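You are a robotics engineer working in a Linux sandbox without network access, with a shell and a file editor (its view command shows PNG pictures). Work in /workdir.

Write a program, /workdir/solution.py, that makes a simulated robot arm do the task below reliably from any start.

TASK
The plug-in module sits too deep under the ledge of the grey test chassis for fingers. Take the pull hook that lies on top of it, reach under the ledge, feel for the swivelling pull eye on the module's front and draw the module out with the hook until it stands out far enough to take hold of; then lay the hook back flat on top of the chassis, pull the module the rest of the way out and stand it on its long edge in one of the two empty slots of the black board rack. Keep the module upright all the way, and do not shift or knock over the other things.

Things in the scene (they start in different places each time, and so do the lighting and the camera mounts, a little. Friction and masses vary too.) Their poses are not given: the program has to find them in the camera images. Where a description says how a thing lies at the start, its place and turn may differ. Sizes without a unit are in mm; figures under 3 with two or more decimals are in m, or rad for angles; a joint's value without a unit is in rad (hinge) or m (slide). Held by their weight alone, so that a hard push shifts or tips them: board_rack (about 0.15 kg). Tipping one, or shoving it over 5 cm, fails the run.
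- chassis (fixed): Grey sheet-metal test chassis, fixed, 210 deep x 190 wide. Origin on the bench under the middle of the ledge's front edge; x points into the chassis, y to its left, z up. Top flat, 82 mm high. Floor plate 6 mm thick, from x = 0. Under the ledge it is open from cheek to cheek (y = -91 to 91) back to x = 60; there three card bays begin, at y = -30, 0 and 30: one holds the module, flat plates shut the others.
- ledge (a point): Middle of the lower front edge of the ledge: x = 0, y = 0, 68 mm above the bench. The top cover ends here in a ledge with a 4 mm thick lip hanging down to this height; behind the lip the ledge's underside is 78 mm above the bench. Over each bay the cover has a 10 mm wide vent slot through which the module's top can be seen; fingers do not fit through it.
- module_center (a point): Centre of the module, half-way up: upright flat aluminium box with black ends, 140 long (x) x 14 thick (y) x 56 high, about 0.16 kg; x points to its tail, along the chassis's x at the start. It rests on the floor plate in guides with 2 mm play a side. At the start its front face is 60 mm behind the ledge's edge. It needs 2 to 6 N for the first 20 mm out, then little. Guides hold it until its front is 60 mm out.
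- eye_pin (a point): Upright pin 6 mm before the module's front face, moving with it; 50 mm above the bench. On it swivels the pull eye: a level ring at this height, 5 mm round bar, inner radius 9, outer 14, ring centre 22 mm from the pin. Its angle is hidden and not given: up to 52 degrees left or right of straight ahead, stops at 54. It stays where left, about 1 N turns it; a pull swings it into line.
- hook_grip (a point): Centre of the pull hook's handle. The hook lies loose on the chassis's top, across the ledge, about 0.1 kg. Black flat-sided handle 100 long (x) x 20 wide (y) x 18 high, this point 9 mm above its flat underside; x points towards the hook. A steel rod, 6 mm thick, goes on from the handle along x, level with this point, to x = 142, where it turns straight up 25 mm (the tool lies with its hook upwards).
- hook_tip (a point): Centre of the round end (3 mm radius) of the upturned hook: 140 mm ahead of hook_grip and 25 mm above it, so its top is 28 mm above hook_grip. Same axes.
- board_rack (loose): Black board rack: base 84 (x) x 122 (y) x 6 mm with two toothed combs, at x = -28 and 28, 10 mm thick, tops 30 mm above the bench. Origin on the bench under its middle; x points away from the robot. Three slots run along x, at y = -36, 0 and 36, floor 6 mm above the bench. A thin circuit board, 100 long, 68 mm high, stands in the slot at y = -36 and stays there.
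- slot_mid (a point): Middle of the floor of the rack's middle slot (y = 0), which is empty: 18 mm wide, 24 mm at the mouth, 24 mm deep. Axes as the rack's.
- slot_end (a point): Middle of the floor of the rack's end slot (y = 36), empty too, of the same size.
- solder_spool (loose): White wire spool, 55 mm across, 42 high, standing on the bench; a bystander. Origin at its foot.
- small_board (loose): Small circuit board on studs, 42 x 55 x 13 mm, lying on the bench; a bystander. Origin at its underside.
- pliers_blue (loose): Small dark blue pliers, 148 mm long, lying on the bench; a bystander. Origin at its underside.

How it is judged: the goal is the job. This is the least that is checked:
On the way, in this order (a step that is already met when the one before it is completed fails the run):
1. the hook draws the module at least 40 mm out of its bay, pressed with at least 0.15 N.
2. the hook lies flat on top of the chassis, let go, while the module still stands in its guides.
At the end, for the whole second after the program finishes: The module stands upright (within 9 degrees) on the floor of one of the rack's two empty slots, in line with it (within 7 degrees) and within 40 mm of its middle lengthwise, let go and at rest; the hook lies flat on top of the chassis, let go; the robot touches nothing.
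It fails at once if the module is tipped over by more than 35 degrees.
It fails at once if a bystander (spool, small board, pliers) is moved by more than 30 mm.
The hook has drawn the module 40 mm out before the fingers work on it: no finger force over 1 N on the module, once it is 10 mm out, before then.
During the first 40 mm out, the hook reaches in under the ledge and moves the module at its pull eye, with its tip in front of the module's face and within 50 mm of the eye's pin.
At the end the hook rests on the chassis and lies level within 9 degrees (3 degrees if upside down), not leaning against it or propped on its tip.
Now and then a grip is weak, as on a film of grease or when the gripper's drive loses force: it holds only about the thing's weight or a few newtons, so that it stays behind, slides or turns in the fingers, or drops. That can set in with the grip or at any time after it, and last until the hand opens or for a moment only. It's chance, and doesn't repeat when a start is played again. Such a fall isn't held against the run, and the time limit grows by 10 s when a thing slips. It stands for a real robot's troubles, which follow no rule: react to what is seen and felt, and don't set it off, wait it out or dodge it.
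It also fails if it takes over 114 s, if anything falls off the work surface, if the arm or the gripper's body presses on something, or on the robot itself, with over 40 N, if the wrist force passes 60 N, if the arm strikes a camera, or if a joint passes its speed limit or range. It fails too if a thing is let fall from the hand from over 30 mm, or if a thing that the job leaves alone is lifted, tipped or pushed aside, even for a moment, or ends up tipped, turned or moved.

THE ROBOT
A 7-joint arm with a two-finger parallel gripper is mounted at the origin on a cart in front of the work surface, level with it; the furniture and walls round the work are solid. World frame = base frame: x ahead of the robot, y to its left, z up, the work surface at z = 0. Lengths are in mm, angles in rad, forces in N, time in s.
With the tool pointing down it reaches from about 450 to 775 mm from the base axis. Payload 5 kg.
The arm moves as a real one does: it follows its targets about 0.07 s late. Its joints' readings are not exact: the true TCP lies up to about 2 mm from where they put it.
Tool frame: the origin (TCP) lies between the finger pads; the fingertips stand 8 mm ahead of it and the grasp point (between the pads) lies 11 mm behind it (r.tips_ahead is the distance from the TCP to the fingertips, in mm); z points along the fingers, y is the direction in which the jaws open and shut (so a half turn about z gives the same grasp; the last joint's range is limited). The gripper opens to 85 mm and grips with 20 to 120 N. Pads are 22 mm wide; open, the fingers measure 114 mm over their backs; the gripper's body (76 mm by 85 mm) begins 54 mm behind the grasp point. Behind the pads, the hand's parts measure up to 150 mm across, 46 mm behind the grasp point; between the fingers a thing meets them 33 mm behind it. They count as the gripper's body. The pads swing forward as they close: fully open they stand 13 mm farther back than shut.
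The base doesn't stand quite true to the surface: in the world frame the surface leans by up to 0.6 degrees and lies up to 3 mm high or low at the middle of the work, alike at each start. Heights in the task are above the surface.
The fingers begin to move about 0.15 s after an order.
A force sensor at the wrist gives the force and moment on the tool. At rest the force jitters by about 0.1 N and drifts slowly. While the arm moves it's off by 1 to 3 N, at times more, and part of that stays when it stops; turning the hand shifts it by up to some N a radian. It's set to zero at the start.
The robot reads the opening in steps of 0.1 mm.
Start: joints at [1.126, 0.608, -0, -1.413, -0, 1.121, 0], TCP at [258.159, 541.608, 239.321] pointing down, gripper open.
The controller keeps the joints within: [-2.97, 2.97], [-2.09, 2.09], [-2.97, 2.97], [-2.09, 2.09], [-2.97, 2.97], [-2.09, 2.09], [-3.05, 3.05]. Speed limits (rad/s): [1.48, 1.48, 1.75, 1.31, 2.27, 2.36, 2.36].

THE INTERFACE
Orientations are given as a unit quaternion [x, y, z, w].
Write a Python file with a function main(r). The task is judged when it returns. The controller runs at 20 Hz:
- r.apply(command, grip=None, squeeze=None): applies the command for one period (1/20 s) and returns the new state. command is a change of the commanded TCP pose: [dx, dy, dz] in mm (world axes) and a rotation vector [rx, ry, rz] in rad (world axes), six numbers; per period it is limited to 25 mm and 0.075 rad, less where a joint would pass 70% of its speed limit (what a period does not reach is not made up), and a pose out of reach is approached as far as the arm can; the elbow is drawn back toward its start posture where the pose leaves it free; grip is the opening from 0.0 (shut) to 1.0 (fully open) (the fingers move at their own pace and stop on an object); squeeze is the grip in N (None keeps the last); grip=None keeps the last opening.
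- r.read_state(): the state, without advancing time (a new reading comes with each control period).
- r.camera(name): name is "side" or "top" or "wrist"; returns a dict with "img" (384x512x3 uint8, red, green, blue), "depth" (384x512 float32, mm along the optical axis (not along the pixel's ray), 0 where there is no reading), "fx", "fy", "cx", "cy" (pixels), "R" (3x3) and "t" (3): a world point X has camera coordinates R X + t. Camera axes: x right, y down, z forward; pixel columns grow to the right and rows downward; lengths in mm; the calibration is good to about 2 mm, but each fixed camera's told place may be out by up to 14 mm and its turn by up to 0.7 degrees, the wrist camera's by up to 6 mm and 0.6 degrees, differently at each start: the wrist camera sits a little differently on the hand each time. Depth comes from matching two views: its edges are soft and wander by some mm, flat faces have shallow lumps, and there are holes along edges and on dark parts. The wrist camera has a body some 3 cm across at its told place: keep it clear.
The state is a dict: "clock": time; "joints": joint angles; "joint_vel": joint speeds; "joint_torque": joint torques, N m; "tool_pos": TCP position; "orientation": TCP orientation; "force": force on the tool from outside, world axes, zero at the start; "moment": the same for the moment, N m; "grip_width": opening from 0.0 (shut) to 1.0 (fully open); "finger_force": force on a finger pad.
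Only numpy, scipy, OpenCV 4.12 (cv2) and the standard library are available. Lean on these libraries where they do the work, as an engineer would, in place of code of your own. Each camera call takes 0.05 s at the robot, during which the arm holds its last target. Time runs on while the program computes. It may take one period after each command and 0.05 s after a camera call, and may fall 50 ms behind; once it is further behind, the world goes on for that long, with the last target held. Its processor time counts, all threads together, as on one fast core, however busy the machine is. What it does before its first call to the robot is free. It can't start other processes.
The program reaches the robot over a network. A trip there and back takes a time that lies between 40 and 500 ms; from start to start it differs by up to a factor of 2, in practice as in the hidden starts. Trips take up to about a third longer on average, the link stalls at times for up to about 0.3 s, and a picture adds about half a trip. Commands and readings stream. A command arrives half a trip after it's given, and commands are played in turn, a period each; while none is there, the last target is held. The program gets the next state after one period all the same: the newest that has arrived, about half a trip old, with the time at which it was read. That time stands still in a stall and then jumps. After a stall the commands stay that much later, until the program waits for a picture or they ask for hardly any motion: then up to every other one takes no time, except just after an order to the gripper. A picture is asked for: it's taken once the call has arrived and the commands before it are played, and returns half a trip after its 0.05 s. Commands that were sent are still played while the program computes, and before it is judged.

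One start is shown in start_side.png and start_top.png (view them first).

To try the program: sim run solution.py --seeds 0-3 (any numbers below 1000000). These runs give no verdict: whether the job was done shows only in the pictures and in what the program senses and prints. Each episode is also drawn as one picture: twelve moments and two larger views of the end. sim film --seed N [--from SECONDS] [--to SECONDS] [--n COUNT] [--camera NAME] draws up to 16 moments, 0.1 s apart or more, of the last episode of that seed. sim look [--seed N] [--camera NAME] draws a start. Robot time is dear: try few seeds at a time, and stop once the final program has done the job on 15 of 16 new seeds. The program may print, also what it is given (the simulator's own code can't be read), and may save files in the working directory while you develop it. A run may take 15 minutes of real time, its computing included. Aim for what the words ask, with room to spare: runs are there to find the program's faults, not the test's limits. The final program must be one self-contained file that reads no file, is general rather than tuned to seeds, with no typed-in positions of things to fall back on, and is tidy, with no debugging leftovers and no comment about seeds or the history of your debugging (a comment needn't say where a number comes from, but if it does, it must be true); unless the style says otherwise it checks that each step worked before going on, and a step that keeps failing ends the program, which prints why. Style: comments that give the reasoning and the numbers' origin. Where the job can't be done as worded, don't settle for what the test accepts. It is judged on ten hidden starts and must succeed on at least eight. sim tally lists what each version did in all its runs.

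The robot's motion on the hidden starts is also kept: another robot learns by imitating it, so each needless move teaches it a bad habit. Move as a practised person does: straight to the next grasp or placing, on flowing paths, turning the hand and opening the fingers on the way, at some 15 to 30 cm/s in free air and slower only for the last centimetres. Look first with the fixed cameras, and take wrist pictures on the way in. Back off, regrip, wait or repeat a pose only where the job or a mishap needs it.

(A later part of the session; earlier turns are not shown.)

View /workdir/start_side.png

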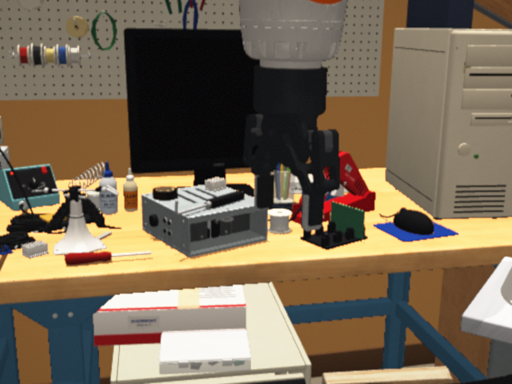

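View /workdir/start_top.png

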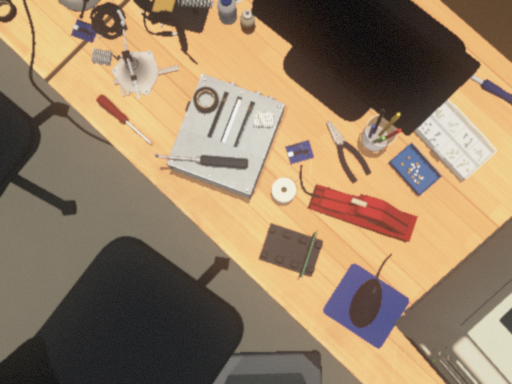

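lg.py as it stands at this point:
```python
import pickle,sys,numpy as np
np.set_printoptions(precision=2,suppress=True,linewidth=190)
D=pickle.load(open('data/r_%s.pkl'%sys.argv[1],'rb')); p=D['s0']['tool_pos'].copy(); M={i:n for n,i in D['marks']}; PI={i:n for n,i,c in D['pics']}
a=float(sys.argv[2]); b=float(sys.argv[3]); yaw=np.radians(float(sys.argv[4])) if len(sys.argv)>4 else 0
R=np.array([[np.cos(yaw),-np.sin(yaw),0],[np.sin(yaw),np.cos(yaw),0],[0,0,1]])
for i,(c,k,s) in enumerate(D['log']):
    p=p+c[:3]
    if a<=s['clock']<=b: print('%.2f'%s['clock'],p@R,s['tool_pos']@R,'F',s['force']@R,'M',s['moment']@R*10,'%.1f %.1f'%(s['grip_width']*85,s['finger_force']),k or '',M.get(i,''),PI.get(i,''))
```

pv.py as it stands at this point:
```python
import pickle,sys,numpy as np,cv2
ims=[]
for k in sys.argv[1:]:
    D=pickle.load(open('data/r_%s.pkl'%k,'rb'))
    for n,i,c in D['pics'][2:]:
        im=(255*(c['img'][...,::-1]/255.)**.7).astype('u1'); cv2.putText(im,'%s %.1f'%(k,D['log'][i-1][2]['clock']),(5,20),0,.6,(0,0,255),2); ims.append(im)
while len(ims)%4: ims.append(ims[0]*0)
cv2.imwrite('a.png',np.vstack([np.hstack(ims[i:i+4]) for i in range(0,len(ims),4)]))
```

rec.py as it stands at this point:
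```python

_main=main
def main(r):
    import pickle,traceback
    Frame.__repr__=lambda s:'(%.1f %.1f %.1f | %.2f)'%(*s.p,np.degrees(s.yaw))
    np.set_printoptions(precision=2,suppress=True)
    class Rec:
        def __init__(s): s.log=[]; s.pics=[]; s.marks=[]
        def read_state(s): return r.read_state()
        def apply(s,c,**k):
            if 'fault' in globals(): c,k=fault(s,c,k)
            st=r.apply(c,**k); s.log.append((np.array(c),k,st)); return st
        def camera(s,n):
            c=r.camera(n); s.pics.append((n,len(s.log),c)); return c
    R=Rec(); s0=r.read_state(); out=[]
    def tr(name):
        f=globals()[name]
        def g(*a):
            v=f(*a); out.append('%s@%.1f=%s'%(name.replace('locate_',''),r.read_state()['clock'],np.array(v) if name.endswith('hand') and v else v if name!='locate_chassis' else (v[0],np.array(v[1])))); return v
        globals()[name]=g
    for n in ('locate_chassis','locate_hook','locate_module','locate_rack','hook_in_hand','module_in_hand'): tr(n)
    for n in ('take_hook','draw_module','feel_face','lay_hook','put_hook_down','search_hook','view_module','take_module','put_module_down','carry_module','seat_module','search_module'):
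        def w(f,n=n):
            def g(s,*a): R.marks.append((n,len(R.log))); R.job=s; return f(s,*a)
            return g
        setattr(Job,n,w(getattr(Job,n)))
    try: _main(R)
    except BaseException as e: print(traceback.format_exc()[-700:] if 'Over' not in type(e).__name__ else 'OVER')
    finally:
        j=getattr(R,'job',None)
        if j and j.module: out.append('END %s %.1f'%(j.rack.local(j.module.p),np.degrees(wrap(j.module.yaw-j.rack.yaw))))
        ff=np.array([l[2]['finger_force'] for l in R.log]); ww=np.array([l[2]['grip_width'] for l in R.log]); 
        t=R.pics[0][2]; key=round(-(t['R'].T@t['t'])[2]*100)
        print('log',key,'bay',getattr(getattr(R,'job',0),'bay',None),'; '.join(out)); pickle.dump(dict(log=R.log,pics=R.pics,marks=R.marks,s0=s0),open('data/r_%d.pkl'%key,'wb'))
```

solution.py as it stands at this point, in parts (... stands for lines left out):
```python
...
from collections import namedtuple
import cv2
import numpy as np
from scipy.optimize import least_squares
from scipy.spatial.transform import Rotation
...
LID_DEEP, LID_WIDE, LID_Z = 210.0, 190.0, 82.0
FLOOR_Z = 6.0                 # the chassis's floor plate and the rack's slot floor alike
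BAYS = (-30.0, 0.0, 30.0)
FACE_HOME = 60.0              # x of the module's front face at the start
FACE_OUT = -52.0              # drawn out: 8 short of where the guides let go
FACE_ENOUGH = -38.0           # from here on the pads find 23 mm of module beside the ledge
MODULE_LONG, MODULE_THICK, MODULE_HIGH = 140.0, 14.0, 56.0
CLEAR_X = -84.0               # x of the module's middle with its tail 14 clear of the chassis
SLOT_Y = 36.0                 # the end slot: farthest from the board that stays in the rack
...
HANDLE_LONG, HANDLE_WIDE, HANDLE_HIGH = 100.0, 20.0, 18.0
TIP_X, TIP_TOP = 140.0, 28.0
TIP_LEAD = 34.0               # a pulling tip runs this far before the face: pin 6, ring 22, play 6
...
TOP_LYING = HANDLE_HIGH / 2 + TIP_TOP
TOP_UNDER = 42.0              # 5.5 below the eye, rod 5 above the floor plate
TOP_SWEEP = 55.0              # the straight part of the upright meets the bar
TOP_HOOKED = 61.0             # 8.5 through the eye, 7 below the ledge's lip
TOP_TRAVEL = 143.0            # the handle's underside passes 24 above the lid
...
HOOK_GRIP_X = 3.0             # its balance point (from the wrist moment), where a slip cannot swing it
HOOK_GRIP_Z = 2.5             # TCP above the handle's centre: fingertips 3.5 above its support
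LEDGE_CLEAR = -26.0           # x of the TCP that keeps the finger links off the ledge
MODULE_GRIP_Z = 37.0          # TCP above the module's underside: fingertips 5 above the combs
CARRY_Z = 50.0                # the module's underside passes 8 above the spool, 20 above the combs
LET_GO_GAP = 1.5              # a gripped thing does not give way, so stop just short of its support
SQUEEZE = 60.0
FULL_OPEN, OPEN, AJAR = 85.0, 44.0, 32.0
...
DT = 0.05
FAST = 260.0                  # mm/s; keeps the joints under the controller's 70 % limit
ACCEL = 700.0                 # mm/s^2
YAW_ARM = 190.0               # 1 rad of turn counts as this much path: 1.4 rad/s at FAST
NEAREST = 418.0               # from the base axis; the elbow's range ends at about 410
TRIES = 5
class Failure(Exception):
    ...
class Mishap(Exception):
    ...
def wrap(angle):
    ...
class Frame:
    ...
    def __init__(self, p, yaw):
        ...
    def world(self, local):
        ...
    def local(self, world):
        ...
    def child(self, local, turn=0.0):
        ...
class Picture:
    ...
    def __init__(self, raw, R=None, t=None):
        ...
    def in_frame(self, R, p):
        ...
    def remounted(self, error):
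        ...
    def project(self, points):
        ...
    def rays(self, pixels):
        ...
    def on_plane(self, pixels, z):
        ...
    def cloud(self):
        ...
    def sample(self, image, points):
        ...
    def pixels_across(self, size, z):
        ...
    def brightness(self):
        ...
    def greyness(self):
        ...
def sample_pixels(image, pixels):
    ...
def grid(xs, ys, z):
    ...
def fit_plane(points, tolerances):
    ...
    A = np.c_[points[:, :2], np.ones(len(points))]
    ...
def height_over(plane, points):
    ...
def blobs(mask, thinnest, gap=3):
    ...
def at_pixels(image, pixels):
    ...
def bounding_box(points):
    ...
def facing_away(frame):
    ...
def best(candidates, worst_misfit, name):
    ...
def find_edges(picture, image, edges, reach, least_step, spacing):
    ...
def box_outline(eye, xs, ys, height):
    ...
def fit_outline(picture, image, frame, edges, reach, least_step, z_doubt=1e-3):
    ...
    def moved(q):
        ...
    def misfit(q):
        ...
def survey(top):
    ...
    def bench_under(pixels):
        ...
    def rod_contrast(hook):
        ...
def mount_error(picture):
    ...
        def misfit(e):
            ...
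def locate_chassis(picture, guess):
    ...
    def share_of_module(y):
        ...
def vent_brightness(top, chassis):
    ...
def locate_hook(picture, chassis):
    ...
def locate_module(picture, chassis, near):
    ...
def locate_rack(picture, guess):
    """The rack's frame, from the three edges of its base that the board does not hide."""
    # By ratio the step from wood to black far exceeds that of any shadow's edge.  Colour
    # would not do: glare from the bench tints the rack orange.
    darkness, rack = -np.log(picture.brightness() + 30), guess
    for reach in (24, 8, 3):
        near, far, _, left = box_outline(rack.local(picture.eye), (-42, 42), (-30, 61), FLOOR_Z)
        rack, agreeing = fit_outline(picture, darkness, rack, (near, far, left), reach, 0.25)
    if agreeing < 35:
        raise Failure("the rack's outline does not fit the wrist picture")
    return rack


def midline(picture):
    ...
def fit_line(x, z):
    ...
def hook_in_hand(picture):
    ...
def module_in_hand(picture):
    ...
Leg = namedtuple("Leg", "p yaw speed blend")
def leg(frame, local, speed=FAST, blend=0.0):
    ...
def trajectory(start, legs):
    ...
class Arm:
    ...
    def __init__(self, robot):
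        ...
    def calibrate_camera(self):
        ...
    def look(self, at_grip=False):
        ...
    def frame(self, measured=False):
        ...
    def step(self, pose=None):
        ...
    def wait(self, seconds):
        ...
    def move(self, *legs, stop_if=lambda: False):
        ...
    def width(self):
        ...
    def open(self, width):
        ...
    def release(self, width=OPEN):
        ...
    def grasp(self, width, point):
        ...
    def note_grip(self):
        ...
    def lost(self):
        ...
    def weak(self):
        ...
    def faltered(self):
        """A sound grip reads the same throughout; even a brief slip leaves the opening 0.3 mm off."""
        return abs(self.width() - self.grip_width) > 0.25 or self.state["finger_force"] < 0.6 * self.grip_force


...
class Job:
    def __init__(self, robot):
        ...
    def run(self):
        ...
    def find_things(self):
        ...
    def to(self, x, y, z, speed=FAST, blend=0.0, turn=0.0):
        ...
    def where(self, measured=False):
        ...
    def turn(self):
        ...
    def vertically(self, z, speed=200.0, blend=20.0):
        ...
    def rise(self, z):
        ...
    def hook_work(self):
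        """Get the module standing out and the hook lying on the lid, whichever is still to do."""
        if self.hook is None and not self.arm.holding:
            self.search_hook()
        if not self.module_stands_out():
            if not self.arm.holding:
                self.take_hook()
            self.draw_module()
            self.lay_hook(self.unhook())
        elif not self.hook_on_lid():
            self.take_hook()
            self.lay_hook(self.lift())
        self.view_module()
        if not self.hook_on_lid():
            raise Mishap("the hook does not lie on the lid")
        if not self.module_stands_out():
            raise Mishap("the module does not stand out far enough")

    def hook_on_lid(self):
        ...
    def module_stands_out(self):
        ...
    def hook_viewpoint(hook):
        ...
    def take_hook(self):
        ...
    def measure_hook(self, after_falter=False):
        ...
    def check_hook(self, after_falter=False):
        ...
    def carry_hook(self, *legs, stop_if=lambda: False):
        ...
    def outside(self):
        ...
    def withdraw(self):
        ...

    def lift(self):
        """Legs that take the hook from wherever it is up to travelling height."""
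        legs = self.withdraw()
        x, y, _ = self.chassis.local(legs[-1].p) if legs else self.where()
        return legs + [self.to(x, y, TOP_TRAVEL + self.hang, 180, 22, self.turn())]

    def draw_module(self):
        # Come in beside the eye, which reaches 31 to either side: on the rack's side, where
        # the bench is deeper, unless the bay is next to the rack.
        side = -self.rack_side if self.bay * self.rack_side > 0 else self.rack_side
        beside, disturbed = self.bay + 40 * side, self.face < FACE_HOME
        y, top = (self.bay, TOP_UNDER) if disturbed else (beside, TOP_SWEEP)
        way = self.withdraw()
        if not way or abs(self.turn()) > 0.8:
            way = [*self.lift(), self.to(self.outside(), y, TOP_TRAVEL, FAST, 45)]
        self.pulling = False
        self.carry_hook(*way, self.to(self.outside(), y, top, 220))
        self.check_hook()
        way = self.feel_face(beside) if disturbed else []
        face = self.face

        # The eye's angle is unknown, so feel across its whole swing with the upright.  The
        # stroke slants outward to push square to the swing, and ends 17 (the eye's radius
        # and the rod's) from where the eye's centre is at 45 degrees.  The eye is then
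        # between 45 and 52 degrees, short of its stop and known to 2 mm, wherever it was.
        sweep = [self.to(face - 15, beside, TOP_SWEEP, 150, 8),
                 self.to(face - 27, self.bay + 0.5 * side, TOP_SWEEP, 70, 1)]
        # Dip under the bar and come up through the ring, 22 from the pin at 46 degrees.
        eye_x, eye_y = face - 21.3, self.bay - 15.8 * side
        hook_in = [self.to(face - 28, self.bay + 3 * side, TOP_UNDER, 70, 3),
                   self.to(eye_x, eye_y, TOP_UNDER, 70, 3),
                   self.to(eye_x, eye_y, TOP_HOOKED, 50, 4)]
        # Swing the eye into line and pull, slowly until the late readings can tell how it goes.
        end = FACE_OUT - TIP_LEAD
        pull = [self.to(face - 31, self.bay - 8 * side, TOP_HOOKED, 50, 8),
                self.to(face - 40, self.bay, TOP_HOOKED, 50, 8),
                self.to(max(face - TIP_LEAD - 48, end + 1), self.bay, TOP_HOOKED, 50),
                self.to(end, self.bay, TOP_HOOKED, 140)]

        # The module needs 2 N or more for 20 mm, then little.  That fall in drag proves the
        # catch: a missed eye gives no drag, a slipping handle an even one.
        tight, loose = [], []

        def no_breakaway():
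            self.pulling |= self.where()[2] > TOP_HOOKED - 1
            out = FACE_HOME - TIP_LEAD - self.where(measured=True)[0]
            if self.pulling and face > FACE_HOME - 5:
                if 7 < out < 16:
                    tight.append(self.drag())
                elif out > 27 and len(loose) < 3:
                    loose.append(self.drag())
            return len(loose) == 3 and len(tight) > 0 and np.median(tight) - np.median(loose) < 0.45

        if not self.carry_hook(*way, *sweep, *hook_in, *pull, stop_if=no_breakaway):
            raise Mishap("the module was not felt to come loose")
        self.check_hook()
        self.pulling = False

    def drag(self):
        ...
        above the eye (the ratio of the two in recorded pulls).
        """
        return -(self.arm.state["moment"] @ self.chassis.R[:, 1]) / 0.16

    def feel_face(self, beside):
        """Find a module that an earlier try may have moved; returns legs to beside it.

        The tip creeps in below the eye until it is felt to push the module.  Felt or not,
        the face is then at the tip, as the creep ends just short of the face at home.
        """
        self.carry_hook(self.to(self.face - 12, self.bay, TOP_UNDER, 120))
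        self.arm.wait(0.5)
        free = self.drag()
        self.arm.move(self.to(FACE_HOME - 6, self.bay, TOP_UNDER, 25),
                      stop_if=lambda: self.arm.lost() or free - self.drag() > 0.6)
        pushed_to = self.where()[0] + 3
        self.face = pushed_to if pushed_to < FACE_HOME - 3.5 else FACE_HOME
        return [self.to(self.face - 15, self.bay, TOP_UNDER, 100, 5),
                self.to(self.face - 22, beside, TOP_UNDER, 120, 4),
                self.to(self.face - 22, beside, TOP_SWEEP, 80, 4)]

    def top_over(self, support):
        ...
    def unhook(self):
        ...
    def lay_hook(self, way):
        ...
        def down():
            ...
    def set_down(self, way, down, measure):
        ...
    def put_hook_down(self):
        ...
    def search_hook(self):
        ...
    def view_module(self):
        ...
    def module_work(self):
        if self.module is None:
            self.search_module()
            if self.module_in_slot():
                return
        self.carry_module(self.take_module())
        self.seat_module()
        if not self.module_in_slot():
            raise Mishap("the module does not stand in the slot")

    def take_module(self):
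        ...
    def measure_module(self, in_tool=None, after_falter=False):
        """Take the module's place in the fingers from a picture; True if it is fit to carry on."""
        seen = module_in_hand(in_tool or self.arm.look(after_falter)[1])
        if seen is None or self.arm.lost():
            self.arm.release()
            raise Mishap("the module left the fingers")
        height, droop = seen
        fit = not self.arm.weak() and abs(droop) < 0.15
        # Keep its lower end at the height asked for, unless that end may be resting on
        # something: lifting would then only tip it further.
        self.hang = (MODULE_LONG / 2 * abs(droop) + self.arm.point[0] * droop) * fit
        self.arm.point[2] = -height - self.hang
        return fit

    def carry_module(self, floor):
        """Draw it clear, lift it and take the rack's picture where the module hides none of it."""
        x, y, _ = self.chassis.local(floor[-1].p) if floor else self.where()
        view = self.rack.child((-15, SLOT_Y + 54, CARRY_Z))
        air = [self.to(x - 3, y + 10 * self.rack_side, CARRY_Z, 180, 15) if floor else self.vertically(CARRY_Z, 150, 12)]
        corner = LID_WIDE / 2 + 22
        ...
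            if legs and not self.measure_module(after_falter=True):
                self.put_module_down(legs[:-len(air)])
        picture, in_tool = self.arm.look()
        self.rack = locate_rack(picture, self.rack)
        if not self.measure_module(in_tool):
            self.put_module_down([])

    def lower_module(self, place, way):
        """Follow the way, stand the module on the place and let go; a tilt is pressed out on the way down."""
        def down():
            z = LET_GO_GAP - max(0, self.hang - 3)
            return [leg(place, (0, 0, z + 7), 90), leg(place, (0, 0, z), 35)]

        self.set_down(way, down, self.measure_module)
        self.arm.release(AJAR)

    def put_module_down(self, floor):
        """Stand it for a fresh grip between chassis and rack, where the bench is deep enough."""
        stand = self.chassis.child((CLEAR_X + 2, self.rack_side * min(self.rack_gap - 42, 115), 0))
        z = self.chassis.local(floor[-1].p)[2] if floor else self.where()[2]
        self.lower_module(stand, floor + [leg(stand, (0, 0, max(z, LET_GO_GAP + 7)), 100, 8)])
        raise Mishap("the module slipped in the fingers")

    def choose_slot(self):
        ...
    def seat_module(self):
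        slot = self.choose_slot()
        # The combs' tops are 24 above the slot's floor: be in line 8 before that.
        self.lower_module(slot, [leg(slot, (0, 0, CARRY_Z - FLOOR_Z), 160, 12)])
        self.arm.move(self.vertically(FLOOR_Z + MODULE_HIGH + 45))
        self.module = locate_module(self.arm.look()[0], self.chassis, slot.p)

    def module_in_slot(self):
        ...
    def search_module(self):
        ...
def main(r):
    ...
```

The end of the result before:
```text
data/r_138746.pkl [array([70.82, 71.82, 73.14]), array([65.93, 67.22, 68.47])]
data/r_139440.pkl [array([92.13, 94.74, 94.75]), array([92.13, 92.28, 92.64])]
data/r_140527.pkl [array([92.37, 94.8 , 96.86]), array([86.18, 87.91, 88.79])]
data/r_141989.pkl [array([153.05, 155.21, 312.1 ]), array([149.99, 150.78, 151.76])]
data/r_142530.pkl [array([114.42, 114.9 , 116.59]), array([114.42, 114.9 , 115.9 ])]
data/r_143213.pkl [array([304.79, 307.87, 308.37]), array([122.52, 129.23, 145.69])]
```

```bash
cd /workdir; cat > faults.py <<'E'

ST={}
def since(R,name):
    k=[i for n,i in R.marks if n==name]; return len(R.log)-k[0] if k else -1
def fault(R,c,k):
    j=getattr(R,'job',None)
    if j is None: return c,k
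    a=j.arm; x,y,z=j.where()
    def blip(w,n):
        ST['t']=ST.get('t',0)+1
        if ST['t']==1: k['grip']=w/85
        if ST['t']==1+n: k['grip']=0.
    if FAULT=='miss':      # first try stays under the eye
        if a.holding and 'done' not in ST:
            if j.pulling or ST.get('on'):
                ST['on']=1
            if ST.get('d',0)<19 and x>30 and abs(y-j.bay)>14 and abs(y-j.bay)<17 and c[2]>0: ST['d']=ST.get('d',0)+c[2]; c=list(c); c[2]=0
            elif ST.get('d',0)>0 and c[2]<0 and x<0: u=min(ST['d'],-c[2]); ST['d']-=u; c=list(c); c[2]+=u; ST.update({'done':1} if ST['d']<1e-6 else {})
    if FAULT=='unhook':    # the tip dips out of the eye part-way
        if j.pulling and x<-25 and 'done' not in ST and ST.get('d',0)<18 and not ST.get('back'): ST['d']=ST.get('d',0)+6; c=list(c); c[2]-=6
        elif ST.get('d',0)>0 and c[2]<0 and not j.pulling: ST['back']=1; u=min(ST['d'],-c[2]); ST['d']-=u; c=list(c); c[2]+=u
    if FAULT=='hookweak' and (x>30 and z<60 and a.holding or ST.get('weak')) and 'done' not in ST:
        ST['weak']=1
        if k.get('grip',0)>0: ST['weak']=0; ST['done']=1
    if FAULT=='modweak' and (since(R,'carry_module')>0 and z>45 or ST.get('weak')) and 'done' not in ST:
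        ST['weak']=1
        if k.get('grip',0)>0: ST['weak']=0; ST['done']=1
    if FAULT=='pullweak' and (since(R,'carry_module')>3 or ST.get('weak')) and 'done' not in ST:
        ST['weak']=1
        if k.get('grip',0)>0: ST['weak']=0; ST['done']=1
    if FAULT=='droop' and (since(R,'carry_module')>0 and z>49 or 't' in ST): blip(15,1)
    if FAULT=='hookblip' and (since(R,'draw_module')>25 or 't' in ST): blip(20.5,1)
    return c,k
def tamper(st):
    return dict(st,finger_force=12.) if ST.get('weak') else st
E
sed -i "s/st=r.apply(c,\*\*k); s.log/st=r.apply(c,**k); st=tamper(st) if 'tamper' in globals() else st; s.log/" rec.py
cat > ft.sh <<'E'
(cat solution.py rec.py; echo "FAULT='$1'"; cat faults.py) > run_$1.py; echo "== $1"; sim run run_$1.py --seeds $2
E
bash ft.sh miss 4; bash ft.sh unhook 1;  bash ft.sh hookweak 0; bash ft.sh modweak 2; bash ft.sh pullweak 3; bash ft.sh droop 5
```

```text
== miss
seed 4: ran (34.55 s)
  peaks (forces smoothed over 0.04 s; joint_speed as a share of its limit): {'wrist_N': 6.22, 'joint_speed': 0.52}
  printed:
    mishap while drawing the module with the hook: the module was not felt to come loose
    done: the module stands in the rack and the hook lies on the chassis
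    log 138746 bay 0.0 chassis@3.5=((643.2 139.1 2.2 | -21.66), array([0.31, 0.8 , 0.09])); hook@3.5=(670.7 101.4 93.2 | 82.15); hook_in_hand@8.2=[135.86  25.23  -0.  ]; hook_in_hand@12.2=[135.76  25.19  -0.  ]; hook_in_hand@13.1=[135.55  25.21  -0.  ]; hook_in_hand@21.1=[135.47  25.23  -0.  ]; hook@26.9=(674.8 95.5 93.2 | 68.65); module@26.9=(658.9 130.2 7.5 | -20.59); rack@30.8=(497.8 -48.4 2.2 | -33.58); module_in_hand@30.8=[37.22  0.01]; module@33.2=(503.4 -9.5 6.3 | -33.62); END [-16.82  35.5    4.03] -0.0
seed 4 drawn, picture: /workdir/pics/film_40_4.png
1 run
== unhook
seed 1: stopped at 29.22 s: the force at the wrist passed 60 N (29.22 s)
  peaks (forces smoothed over 0.04 s; joint_speed as a share of its limit): {'wrist_N': 60.52, 'joint_speed': 0.51}
  printed:
    mishap while drawing the module with the hook: the module does not stand out far enough
    OVER
    log 139440 bay 0.0 chassis@3.8=((636.4 141.8 2.5 | -5.80), array([0.41, 0.72, 0.25])); hook@3.8=(674.8 119.2 93.5 | 82.52); hook_in_hand@8.3=[134.69  26.34  -0.  ]; hook_in_hand@12.8=[134.7   26.32  -0.  ]; hook@18.7=(678.6 108.2 93.5 | 84.16); module@18.7=None; hook_in_hand@24.4=[136.28  26.36  -0.  ]
seed 1 drawn, picture: /workdir/pics/film_41_1.png
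1 run
== hookweak
seed 0: ran (33.75 s)
  peaks (forces smoothed over 0.04 s; joint_speed as a share of its limit): {'wrist_N': 12.83, 'joint_speed': 0.51}
  printed:
    mishap while drawing the module with the hook: the hook slipped in the fingers
    done: the module stands in the rack and the hook lies on the chassis
    log 140527 bay -30.0 chassis@3.6=((606.0 120.1 2.4 | -23.06), array([0.7 , 0.22, 0.  ])); hook@3.6=(632.1 73.5 93.4 | 53.22); hook_in_hand@7.6=[135.4   25.77  -0.  ]; hook_in_hand@8.8=[135.36  25.97  -0.01]; hook@11.9=(501.9 56.1 11.4 | 11.86); module@11.9=None; hook_in_hand@15.6=[135.6   24.61   0.01]; hook_in_hand@20.1=[135.61  24.61   0.01]; hook@25.8=(630.3 60.8 93.4 | 66.25); module@25.8=(609.4 87.5 8.4 | -23.34); rack@30.0=(484.3 -75.3 2.4 | -36.89); module_in_hand@30.0=[36.92  0.01]; module@32.4=(505.3 -47.1 7.2 | -36.67); END [-0.08 35.22  4.79] 0.2
seed 0 drawn, picture: /workdir/pics/film_42_0.png
1 run
== modweak
seed 2: ran (31.63 s)
  peaks (forces smoothed over 0.04 s; joint_speed as a share of its limit): {'wrist_N': 8.0, 'joint_speed': 0.51}
  printed:
    mishap while standing the module in the rack: the module slipped in the fingers
    done: the module stands in the rack and the hook lies on the chassis
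    log 143213 bay -30.0 chassis@3.8=((612.8 118.4 2.0 | -21.58), array([0.65, 0.26, 0.02])); hook@3.8=(637.9 63.4 93.0 | 67.00); hook_in_hand@8.1=[134.93  26.37  -0.01]; hook_in_hand@12.7=[134.97  26.45  -0.01]; hook@18.6=(638.9 60.3 93.0 | 69.15); module@18.6=(618.5 84.8 8.0 | -23.17); module_in_hand@22.3=[38.73  0.11]; module@24.9=(495.6 39.5 1.9 | -21.70); rack@27.8=(460.9 -70.1 2.0 | -21.38); module_in_hand@27.8=[36.92  0.  ]; module@30.2=(471.4 -36.6 7.1 | -21.68); END [-2.53 35.03  5.17] -0.3
seed 2 drawn, picture: /workdir/pics/film_43_2.png
1 run
== pullweak
seed 3: ran (29.95 s)
  peaks (forces smoothed over 0.04 s; joint_speed as a share of its limit): {'wrist_N': 6.57, 'joint_speed': 0.53}
  printed:
    mishap while standing the module in the rack: the grip faltered in pulling the module
    done: the module stands in the rack and the hook lies on the chassis
    log 142530 bay 30.0 chassis@3.7=((621.2 132.7 2.0 | -12.72), array([0.28, 0.11, 0.97])); hook@3.7=(661.2 85.3 93.0 | 92.40); hook_in_hand@8.2=[135.6   26.61  -0.01]; hook_in_hand@12.7=[135.63  26.5   -0.  ]; hook@18.5=(662.5 108.7 93.0 | 77.71); module@18.5=(644.9 156.8 9.1 | -8.57); module@21.9=(616.4 165.8 4.9 | -20.46); rack@26.1=(453.5 -82.7 2.0 | -31.07); module_in_hand@26.1=[35.12 -0.1 ]; module@28.5=(464.9 -48.3 7.3 | -30.81); END [-7.96 35.34  5.33] 0.3
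seed 3 drawn, picture: /workdir/pics/film_44_3.png
1 run
== droop
seed 5: ran (28.29 s)
  peaks (forces smoothed over 0.04 s; joint_speed as a share of its limit): {'wrist_N': 6.4, 'joint_speed': 0.51}
  printed:
    done: the module stands in the rack and the hook lies on the chassis
    log 141989 bay -30.0 chassis@4.2=((643.9 126.4 1.8 | -18.06), array([0.72, 0.12, 0.  ])); hook@4.2=(676.2 67.0 92.8 | 62.98); hook_in_hand@8.7=[135.52  25.98  -0.  ]; hook_in_hand@13.4=[135.68  25.97  -0.  ]; hook@19.4=(673.1 70.1 92.8 | 72.32); module@19.4=(650.5 94.6 8.2 | -18.87); module_in_hand@23.5=[46.46  0.04]; rack@24.4=(455.6 -70.1 1.8 | -22.82); module_in_hand@24.4=[46.33  0.04]; module@26.8=(473.7 -39.2 7.2 | -23.02); END [ 4.72 35.43  5.38] -0.2
seed 5 drawn, picture: /workdir/pics/film_45_5.png
1 run
```

```bash
cd /workdir; python3 lg.py 139440 10.5 13.5 -5.8 | awk 'NR%3==0 || /[a-z]{2}/'| cut -c1-170;python3 lg.py 139440 24 30 -5.8 | awk 'NR%3==0 || /[a-z]{2}/'| cut -c1-170; python3 lg.py 139440 28.8 30 -5.8; python3 lg.py 143213 21 22.4 -21.6 | cut -c1-170; python3 pv.py 139440
```

View /workdir/a.png

```text
10.60 [515.49 215.31  37.11] [522.75 221.23  27.28] F [ 0.64  0.3  -1.3 ] M [0.11 0.04 0.01] 18.2 61.0   
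10.76 [509.83 210.5   37.11] [522.25 220.82  34.9 ] F [-0.03  0.83 -0.98] M [ 0.19 -0.25 -0.09] 18.2 61.0   
10.91 [503.82 206.24  37.11] [517.54 216.98  37.14] F [ 0.01  0.59 -0.47] M [0.09 0.14 0.07] 18.2 61.0   
11.06 [496.5  205.42  37.11] [511.86 212.22  37.11] F [ 0.95  0.82 -0.39] M [ 0.93 -3.77  0.65] 18.2 61.0   
11.19 [489.08 205.42  37.11] [506.92 208.    37.15] F [ 1.51  0.72 -0.14] M [ 1.19 -3.99  0.75] 18.2 61.0   
11.36 [481.65 205.42  37.11] [499.27 205.54  37.16] F [ 2.17  1.15 -0.81] M [ 1.53 -4.    1.26] 18.2 61.0   
11.51 [474.23 205.42  37.11] [491.85 205.48  37.16] F [ 1.12  0.11 -1.  ] M [ 0.87 -1.47  0.5 ] 18.2 61.0   
11.66 [466.81 205.42  37.11] [484.26 205.42  37.1 ] F [-0.04 -0.59 -0.76] M [ 0.11 -0.83 -0.1 ] 18.2 61.0   
11.81 [458.36 205.42  37.11] [476.84 205.42  37.1 ] F [ 0.02  0.19 -0.91] M [ 0.01 -0.77  0.  ] 18.2 61.0   
11.96 [439.51 205.42  19.11] [469.42 205.42  37.11] F [ 0.77 -0.06 -0.27] M [ 0.11 -0.81  0.06] 18.2 61.0   
12.11 [418.73 205.42  19.11] [461.82 205.42  37.11] F [ 1.18  0.26 -1.44] M [-0.03 -1.37 -0.06] 18.2 61.0   
12.26 [401.52 205.42  19.11] [446.99 205.5   25.51] F [ 0.01  1.3  -0.54] M [-0.06 -0.18  0.09] 18.2 60.9   
12.88 [398.96 205.42  19.11] [398.07 205.41  19.1 ] F [-0.39  0.25 -0.52] M [-0.06  0.03 -0.05] 18.2 60.9  lay_hook wrist
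13.03 [403.08 205.42  19.11] [398.08 205.41  19.1 ] F [-0.41  0.36 -0.61] M [0.09 0.1  0.03] 18.2 60.9   
13.18 [403.08 205.42  19.11] [398.4  205.37  19.09] F [-1.22  0.46 -0.44] M [-0.03  0.55  0.01] 18.2 60.9   
13.33 [403.08 212.17  17.14] [402.8  205.37  19.12] F [ 0.69  0.44 -0.66] M [ 0.05 -0.36  0.06] 18.2 60.9   
13.48 [403.08 230.14  17.73] [403.1  205.37  19.09] F [-0.41 -0.07 -0.3 ] M [-0.05  0.05  0.12] 18.2 60.9   
24.49 [400.55 205.42  18.94] [399.75 205.4   18.92] F [-0.34  0.35 -0.8 ] M [ 0.1  -0.03 -0.05] 18.2 60.9  feel_face wrist
24.59 [406.57 205.42  18.81] [399.76 205.4   18.94] F [-0.47  0.16 -0.86] M [ 0.12  0.11 -0.  ] 18.2 60.9   
24.74 [422.93 205.42  18.46] [399.76 205.41  18.94] F [-0.31  0.25 -0.65] M [0.04 0.09 0.02] 18.2 60.9   
24.89 [437.48 205.42  18.15] [403.36 205.45  18.85] F [-1.18  0.11 -1.1 ] M [-0.05  0.77  0.01] 18.2 60.9   
25.04 [440.5  205.42  18.09] [417.95 205.46  18.56] F [-0.37  0.04 -0.68] M [ 0.06  0.07 -0.06] 18.2 60.9   
25.19 [440.5  205.42  18.09] [433.98 205.4   18.22] F [ 0.96 -0.01 -0.52] M [-0.01 -0.46 -0.04] 18.2 60.9   
25.34 [440.5  205.42  18.09] [440.46 205.38  18.07] F [ 0.23  0.29 -0.84] M [ 0.09 -0.36  0.12] 18.2 60.9   
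25.48 [440.5  205.42  18.09] [440.51 205.4   18.07] F [-0.32  0.45 -0.81] M [0.08 0.15 0.05] 18.2 60.9   
25.64 [443.73 205.42  18.09] [440.48 205.41  18.07] F [-0.25  0.3  -0.88] M [0.09 0.08 0.04] 18.2 60.9   
25.79 [447.47 205.42  18.09] [440.48 205.41  18.07] F [-0.3   0.31 -0.95] M [-0.    0.07  0.02] 18.2 60.9   
25.93 [451.2  205.42  18.09] [442.18 205.42  18.07] F [-0.37  0.52 -0.66] M [0.08 0.23 0.08] 18.2 60.9   
26.09 [454.93 205.42  18.09] [446.14 205.41  18.08] F [ 0.37 -0.13 -0.91] M [ 0.05  0.01 -0.15] 18.2 60.9   
26.24 [458.66 205.42  18.09] [449.87 205.41  18.08] F [ 0.08  0.2  -1.17] M [0.07 0.09 0.11] 18.2 60.9   
26.39 [462.39 205.42  18.09] [453.6  205.41  18.07] F [-0.6  -0.04 -1.2 ] M [ 0.13  0.13 -0.01] 18.2 60.9   
26.54 [466.12 205.42  18.09] [457.34 205.41  18.07] F [-0.62 -0.19 -1.27] M [ 0.04  0.07 -0.08] 18.2 60.9   
26.69 [469.85 205.42  18.09] [461.07 205.41  18.07] F [-0.84 -0.13 -0.44] M [ 0.05 -0.01 -0.01] 18.2 60.9   
26.84 [473.58 205.42  18.09] [464.8  205.41  18.07] F [-0.87 -0.09 -0.55] M [-0.    0.06  0.02] 18.2 60.9   
26.99 [477.31 205.42  18.09] [468.53 205.41  18.07] F [-0.37  0.52 -0.83] M [ 0.09  0.15 -0.04] 18.2 60.9   
27.14 [481.04 205.42  18.09] [472.26 205.41  18.07] F [-0.31 -0.21 -0.87] M [ 0.08  0.09 -0.11] 18.2 60.9   
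27.29 [484.77 205.42  18.09] [475.94 205.4   18.06] F [-0.99  0.19 -1.12] M [0.03 0.95 0.02] 18.2 60.9   
27.44 [488.5  205.42  18.09] [479.68 205.41  18.06] F [-1.2   0.47 -0.87] M [ 0.15  0.88 -0.03] 18.2 60.9   
27.59 [492.23 205.42  18.09] [483.4  205.4   18.06] F [-0.79  0.22 -0.73] M [-0.02  0.94 -0.02] 18.2 60.9   
27.74 [495.96 205.42  18.09] [487.14 205.41  18.06] F [-1.16  0.1  -0.45] M [0.05 0.9  0.15] 18.2 60.9   
27.89 [499.69 205.42  18.09] [490.87 205.41  18.06] F [-0.75  0.48 -1.05] M [0.08 0.88 0.02] 18.2 60.9   
28.04 [503.42 205.42  18.09] [494.59 205.41  18.06] F [-0.47  0.32 -0.76] M [-0.06  0.85  0.01] 18.2 60.9   
28.18 [507.15 205.42  18.09] [498.12 205.41  18.06] F [-0.89  0.3  -0.86] M [0.01 0.94 0.12] 18.2 60.9   
28.34 [510.89 205.42  18.09] [502.06 205.41  18.06] F [-0.16  0.   -0.86] M [-0.04  0.86  0.04] 18.2 60.9   
28.48 [514.62 205.42  18.09] [505.58 205.41  18.06] F [-0.54 -0.08 -0.49] M [0.17 0.93 0.02] 18.2 60.9   
28.63 [518.35 205.42  18.09] [509.31 205.41  18.05] F [-1.01 -0.25 -1.04] M [ 0.12  0.97 -0.12] 18.2 60.9   
28.78 [522.08 205.42  18.09] [513.04 205.41  18.06] F [-0.18  0.29 -0.41] M [-0.11  0.97 -0.06] 18.2 60.9   
28.93 [524.69 205.42  18.09] [515.32 205.29  17.68] F [-20.67   0.66  -0.08] M [ 0.68 40.9   0.08] 18.2 61.0   
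28.84 [523.32 205.42  18.09] [514.32 205.38  18.02] F [-6.75  0.22 -0.54] M [ 0.18 13.68 -0.03] 18.2 60.9   
28.89 [524.19 205.42  18.09] [514.9  205.33  17.85] F [-14.2    0.43  -0.18] M [ 0.49 28.19  0.03] 18.2 61.0   
28.93 [524.69 205.42  18.09] [515.32 205.29  17.68] F [-20.67   0.66  -0.08] M [ 0.68 40.9   0.08] 18.2 61.0   
28.99 [524.87 205.42  18.09] [515.87 205.24  17.43] F [-29.66   0.88   0.52] M [ 1.08 59.    0.05] 18.2 61.1   
29.04 [524.   205.42  18.09] [516.31 205.19  17.21] F [-37.57   1.1    0.73] M [ 1.3  75.08  0.13] 18.2 61.1   
21.02 [406.32 279.58  46.11] [467.41 305.55  45.45] F [ 0.51  1.56 -0.92] M [0.21 0.26 0.02] 12.9 60.7   
21.07 [402.23 277.46  46.3 ] [459.86 304.94  45.58] F [ 0.29  1.56 -1.17] M [0.74 0.23 0.02] 12.9 60.7   
21.12 [399.7  275.91  47.66] [453.21 303.11  45.66] F [ 0.34  0.87 -1.4 ] M [ 0.9  -0.05  0.03] 12.9 57.2   
21.17 [398.32 274.67  50.38] [447.43 300.56  45.7 ] F [-0.35  0.38 -1.32] M [ 0.51  0.21 -0.03] 12.9 56.4   
21.23 [397.88 273.56  54.89] [438.02 295.78  45.78] F [-1.54  0.93 -2.12] M [0.1  0.25 0.  ] 12.9 56.2   
21.27 [397.45 272.11  61.1 ] [432.14 292.75  45.83] F [-1.03  1.36 -1.85] M [0.1  0.33 0.06] 12.9 56.2   
21.32 [396.9  270.27  68.95] [425.07 289.13  45.9 ] F [-0.28  0.72 -1.09] M [0.12 0.2  0.01] 12.9 56.2   
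21.38 [396.38 268.48  76.31] [418.04 285.55  45.96] F [-0.37  0.31 -1.45] M [0.   0.39 0.16] 12.9 56.2   
21.43 [396.03 265.97  81.74] [411.41 282.17  46.02] F [-0.62 -0.42 -1.2 ] M [-0.2   0.9   0.06] 12.9 56.1   
21.48 [395.82 262.47  85.5 ] [405.95 279.38  46.11] F [-0.71 -1.04 -1.41] M [-0.32  0.81 -0.03] 12.9 55.1   
21.52 [395.73 257.87  87.9 ] [401.98 277.28  46.6 ] F [-1.04 -0.3  -2.63] M [-0.23  1.08 -0.09] 12.9 12.0   
21.58 [395.77 253.63  88.63] [399.19 275.42  48.52] F [-1.11 -0.98 -2.9 ] M [0.   0.72 0.01] 12.9 12.0   
21.62 [395.8  251.04  88.95] [398.15 274.42  51.11] F [-1.52 -0.16 -2.98] M [0.04 0.77 0.02] 12.9 12.0   
21.67 [395.82 249.87  88.95] [397.66 273.4   54.89] F [-1.36 -0.5  -2.77] M [-0.05  0.31 -0.06] 12.8 12.0   
22.27 [395.82 249.87  88.95] [395.78 249.81  88.92] F [-0.07  0.14 -1.67] M [0.01 0.69 0.01] 12.8 12.0   wrist
22.32 [395.95 249.08  88.95] [395.77 249.84  88.91] F [-0.03  0.03 -1.51] M [-0.   0.6 -0.1] 12.8 12.0  put_module_down 
22.38 [396.33 246.71  88.95] [395.77 249.84  88.91] F [-0.01  0.   -1.74] M [ 0.07  0.6  -0.01] 12.8 12.0
```

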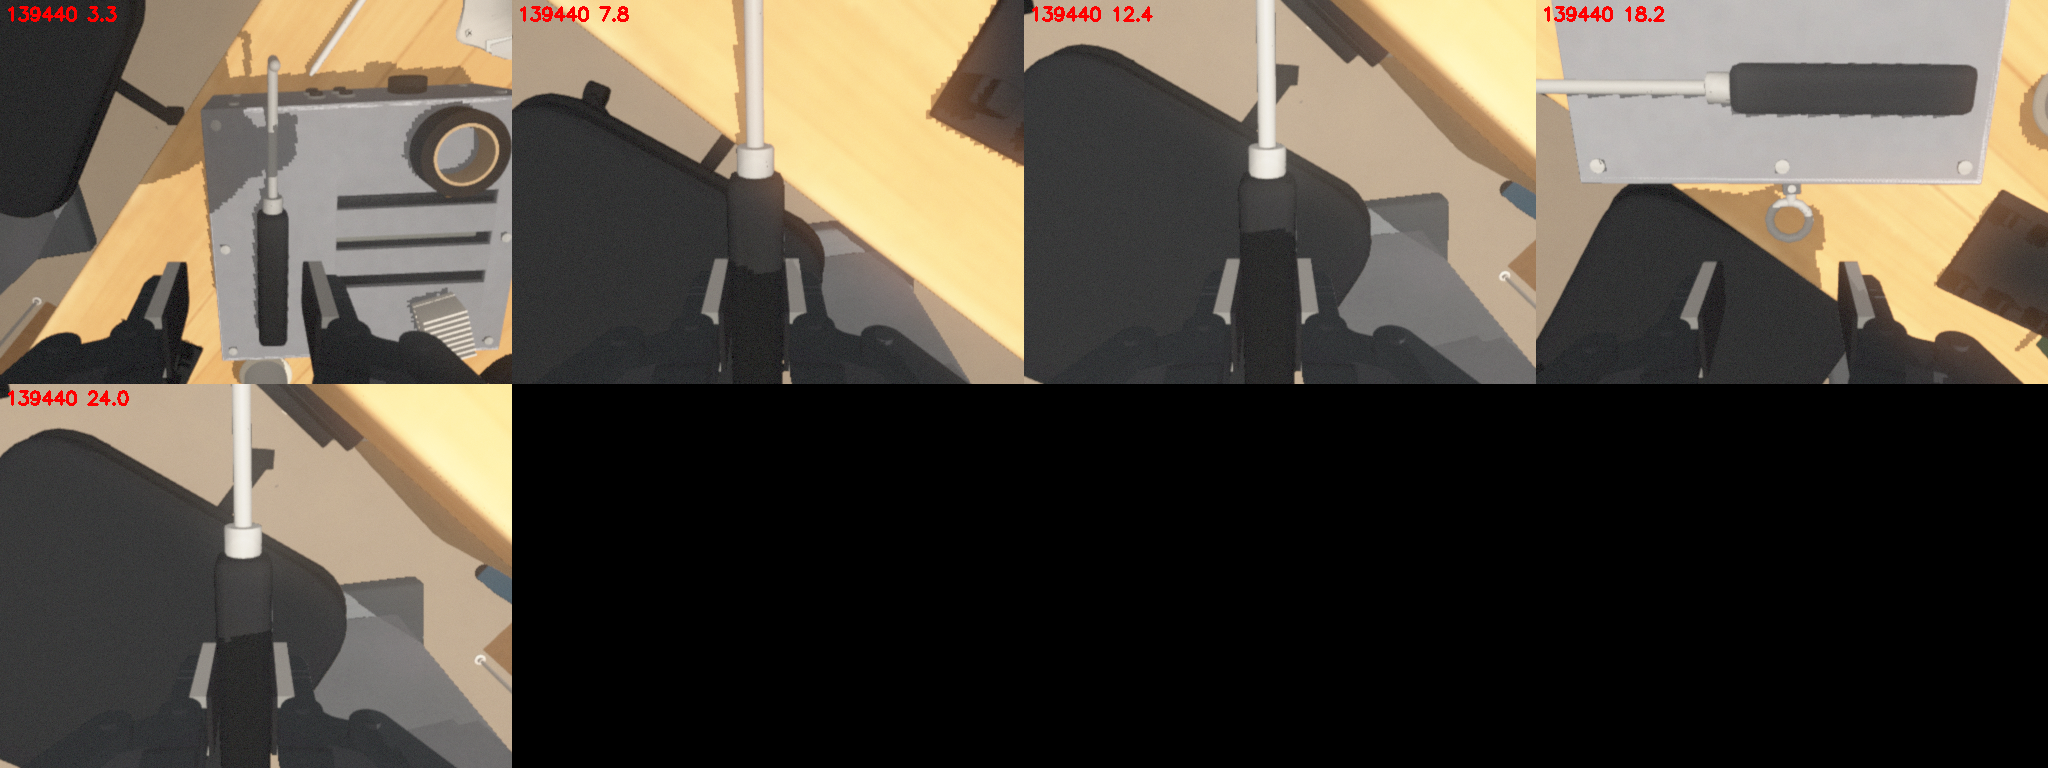

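```bash
cd /workdir; cat > t10.py <<'E'
import pickle,glob,numpy as np,sys
for f in sorted(glob.glob('data/r_*')):
    D=pickle.load(open(f,'rb')); F=np.array([l[2]['finger_force'] for l in D['log']]); W=np.array([l[2]['grip_width']*85 for l in D['log']]); T=np.array([l[2]['clock'] for l in D['log']])
    on=np.r_[0,(F>40).astype(int),0]; out=[]
    for a,b in zip(np.where(np.diff(on)>0)[0],np.where(np.diff(on)<0)[0]):
        if b-a<8: continue
        g=F[a+1:b-1]; d=np.abs(g[2:]-g[:-2]); out.append('[t%.1f w%.1f-%.1f F0 %.1f (%.1f..%.1f) step %.1f@%.1f]'%(T[a],W[a+1:b-1].min(),W[a+1:b-1].max(),g[0],g.min(),g.max(),d.max(),T[a+3+d.argmax()]))
    print(f[7:13],*out)
E
python3 t10.py
```

```text
138746 [t5.2 w18.2-18.2 F0 61.7 (60.8..61.7) step 0.9@5.7] [t28.2 w12.9-12.9 F0 62.1 (61.5..62.1) step 0.2@28.7]
139440 [t5.4 w18.2-18.2 F0 61.7 (60.9..61.7) step 0.8@5.9] [t21.4 w18.2-18.2 F0 61.7 (60.9..61.7) step 0.8@21.8]
140527 [t5.1 w18.2-18.2 F0 61.1 (60.2..61.1) step 0.9@5.4] [t13.6 w18.4-18.4 F0 59.2 (58.6..59.2) step 0.5@13.9] [t27.2 w12.9-12.9 F0 61.6 (60.7..61.6) step 0.2@27.9]
141989 [t5.8 w18.2-18.2 F0 61.3 (60.8..61.7) step 0.9@6.3] [t20.9 w12.9-12.9 F0 61.3 (60.8..61.3) step 0.3@21.4] [t22.9 w12.5-12.5 F0 62.1 (62.1..62.1) step 0.0@23.6]
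142530 [t5.2 w18.2-18.2 F0 61.6 (60.8..61.7) step 0.9@5.6] [t23.5 w12.9-12.9 F0 62.1 (61.7..62.1) step 0.2@24.0]
143213 [t5.3 w18.2-18.2 F0 61.4 (60.4..61.4) step 0.9@5.7] [t20.2 w12.9-12.9 F0 61.7 (56.1..61.7) step 4.3@21.2] [t26.5 w12.9-12.9 F0 58.6 (58.4..58.6) step 0.2@26.8]
```

```bash
cd /workdir; python3 - <<'E'
s=open('solution.py').read()
def rep(a,b):
    global s
    assert s.count(a)==1,(s.count(a),a); s=s.replace(a,b)
rep('''        """A sound grip reads the same throughout; even a brief slip leaves the opening 0.3 mm off."""
        return abs(self.width() - self.grip_width) > 0.25 or self.state["finger_force"] < 0.6 * self.grip_force
''','''        """Whether the readings show a slip, however brief.

        In recorded runs a sound grip kept its opening, and its force to about 1 N; each
        slip left the opening 0.3 mm or the force 4 N off.
        """
        return abs(self.width() - self.grip_width) > 0.25 or abs(self.state["finger_force"] - self.grip_force) > 3
''')
rep("        tight, loose = [], []\n","        idle, tight, loose = [], [], []\n")
rep('''            if self.pulling and face > FACE_HOME - 5:
''','''            if not self.pulling:
                idle.append(self.drag())
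            elif face > FACE_HOME - 5:
''')
rep('''            raise Mishap("the module was not felt to come loose")
''','''            if np.median(tight) - np.median(idle) < 0.5:
                self.face = face        # no drag at all, so it has not moved
            raise Mishap("the module was not felt to come loose")
''')
a=s.index("        The tip creeps in below the eye"); b=s.index("        pushed_to = ")
s=s[:a]+'''        The tip creeps in below the eye until it is felt to push the module (0.5 to 0.8 N in
        recorded runs).  The face is then at the tip, or at home if nothing was felt.  Some 25
        before home a pushed module meets a hard stop, so from there on the creep is slow
        enough for the late readings to end it in time.
        """
        self.carry_hook(self.to(self.face - 12, self.bay, TOP_UNDER, 120))
        self.arm.wait(0.5)
        drags = []
        for _ in range(5):
            self.arm.step()
            drags.append(self.drag())
        free = np.median(drags)

        def touched():
            drags.append(self.drag())
            return free - np.median(drags[-3:]) > 0.25 or self.arm.faltered()

        self.arm.move(self.to(max(FACE_HOME - 45, self.face - 11), self.bay, TOP_UNDER, 25),
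                      self.to(FACE_HOME - 6, self.bay, TOP_UNDER, 6), stop_if=touched)
        if self.arm.faltered():
            self.check_hook(after_falter=True)
            raise Mishap("the grip faltered in feeling for the module")
'''+s[b:]
rep('''        fit = not self.arm.weak() and abs(droop) < 0.15
        # Keep its lower end at the height asked for, unless that end may be resting on
        # something: lifting would then only tip it further.
        self.hang = (MODULE_LONG / 2 * abs(droop) + self.arm.point[0] * droop) * fit
''','''        hang = MODULE_LONG / 2 * abs(droop) + self.arm.point[0] * droop
        # Make up for a slight tilt by holding it higher.  Not for more: from 6 above CARRY_Z
        # the bench still stops a tail that swings down at about 32 degrees.
        fit = not self.arm.weak() and hang < (6 if droop > 0 else 11)
        self.hang = hang if fit else 0.0
''')
rep('''    def lower_module(self, place, way):''','''    def lower_module(self, place, way, measure):''')
rep("self.set_down(way, down, self.measure_module)","self.set_down(way, down, measure)")
rep("max(z, LET_GO_GAP + 7)), 100, 8)])","max(z, LET_GO_GAP + 7)), 100, 8)], self.measure_module)")
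rep('''        # The combs' tops are 24 above the slot's floor: be in line 8 before that.
        self.lower_module(slot, [leg(slot, (0, 0, CARRY_Z - FLOOR_Z), 160, 12)])
''','''
        def measure(after_falter):
            # Over the rack a loose module is best lowered into the slot; beside it, it could foul the combs.
            if not self.measure_module(after_falter=after_falter) and slot.local(self.arm.frame().p)[1] > 15:
                self.put_module_down([])

        # The combs' tops are 24 above the slot's floor: be in line 8 before that.
        self.lower_module(slot, [leg(slot, (0, 0, CARRY_Z - FLOOR_Z), 160, 12)], measure)
''')
rep("for reach in (24, 8, 3):","for reach in (32, 8, 3):")
open('solution.py','w').write(s)
s=open('faults.py').read()
s=s.replace("    return c,k\ndef tamper","""    if FAULT=='bigdroop' and (since(R,'carry_module')>0 and z>49 or 't' in ST): blip(13.6,3)
    if FAULT=='hookdrop' and (since(R,'lay_hook')>0 and z>120 and j.chassis.local(a.pose[:3])[0]>10 or 't' in ST): blip(30,4)
    return c,k
def tamper""")
open('faults.py','w').write(s)
E
bash ft.sh unhook 1;  bash ft.sh hookblip 6; bash ft.sh bigdroop 7; bash ft.sh hookdrop 8
```

```text
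== unhook
seed 1: ran (46.34 s)
  peaks (forces smoothed over 0.04 s; joint_speed as a share of its limit): {'wrist_N': 6.5, 'joint_speed': 0.51}
  printed:
    mishap while drawing the module with the hook: the module does not stand out far enough
    done: the module stands in the rack and the hook lies on the chassis
    log 139440 bay 0.0 chassis@3.8=((636.4 141.8 2.5 | -5.80), array([0.41, 0.72, 0.25])); hook@3.8=(674.8 119.2 93.5 | 82.52); hook_in_hand@8.3=[134.69  26.34  -0.  ]; hook_in_hand@12.8=[134.7   26.32  -0.  ]; hook@18.7=(678.6 108.2 93.5 | 84.16); module@18.7=None; hook_in_hand@24.4=[136.28  26.36  -0.  ]; hook_in_hand@32.1=[136.43  26.39  -0.  ]; hook@37.9=(678.9 108.0 93.5 | 84.58); module@37.9=(653.1 136.0 9.1 | -4.83); rack@42.5=(523.6 -30.5 2.5 | -32.38); module_in_hand@42.5=[36.45  0.  ]; module@44.9=(548.1 -4.8 7.7 | -32.78); END [ 7.01 34.84  5.27] -0.4
seed 1 drawn, picture: /workdir/pics/film_46_1.png
1 run
== hookblip
seed 6: ran (33.76 s)
  peaks (forces smoothed over 0.04 s; joint_speed as a share of its limit): {'wrist_N': 10.87, 'joint_speed': 0.5}
  printed:
    mishap while drawing the module with the hook: the hook slipped in the fingers
    done: the module stands in the rack and the hook lies on the chassis
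    log 142634 bay -30.0 chassis@3.8=((610.8 111.6 2.2 | -16.39), array([0.65, 0.22, 0.01])); hook@3.8=(652.3 66.3 93.2 | 59.85); hook_in_hand@7.8=[126.3   21.32  -0.01]; hook@11.5=(514.5 36.4 11.2 | 18.59); module@11.5=None; hook_in_hand@15.3=[128.53  24.57   0.  ]; hook_in_hand@19.9=[128.45  24.75   0.  ]; hook@25.9=(641.6 56.0 93.2 | 73.32); module@25.9=(628.8 79.4 8.2 | -15.59); rack@29.9=(486.5 -102.4 2.2 | -32.28); module_in_hand@29.9=[36.87  0.01]; module@32.3=(490.4 -63.7 6.8 | -32.84); END [-17.37  34.85   4.66] -0.6
seed 6 drawn, picture: /workdir/pics/film_47_6.png
1 run
== bigdroop
seed 7: ran (26.62 s)
  peaks (forces smoothed over 0.04 s; joint_speed as a share of its limit): {'wrist_N': 6.23, 'joint_speed': 0.53}
  printed:
    done: the module stands in the rack and the hook lies on the chassis
    log 139324 bay 30.0 chassis@3.6=((624.9 134.8 2.1 | -19.09), array([0.33, 0.16, 0.98])); hook@3.6=(664.2 78.6 93.1 | 73.98); hook_in_hand@7.9=[135.55  26.11  -0.  ]; hook_in_hand@12.6=[135.5   26.22  -0.  ]; hook@18.3=(663.5 106.4 93.1 | 70.56); module@18.3=(650.3 156.1 9.3 | -16.99); module_in_hand@22.1=[36.03  0.  ]; rack@22.9=(457.2 -46.1 2.1 | -34.42); module_in_hand@22.9=[35.87  0.01]; module@25.2=(477.7 -16.9 7.6 | -34.65); END [ 0.39 35.62  5.49] -0.2
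seed 7 drawn, picture: /workdir/pics/film_48_7.png
1 run
== hookdrop
seed 8: stopped at 16.61 s: the force at the wrist passed 60 N (16.61 s)
  peaks (forces smoothed over 0.04 s; joint_speed as a share of its limit): {'wrist_N': 61.27, 'joint_speed': 0.46}
  printed:
    mishap while drawing the module with the hook: the hook left the fingers
    OVER
    log 141963 bay -30.0 chassis@3.9=((635.7 143.9 2.3 | -8.88), array([0.62, 0.27, 0.02])); hook@3.9=(679.1 113.5 93.3 | 67.54); hook_in_hand@8.0=[135.67  25.57  -0.  ]; hook_in_hand@12.5=[135.91  25.66  -0.  ]; hook_in_hand@16.2=[106.38  -8.21   0.33]
seed 8 drawn, picture: /workdir/pics/film_49_8.png
1 run
```

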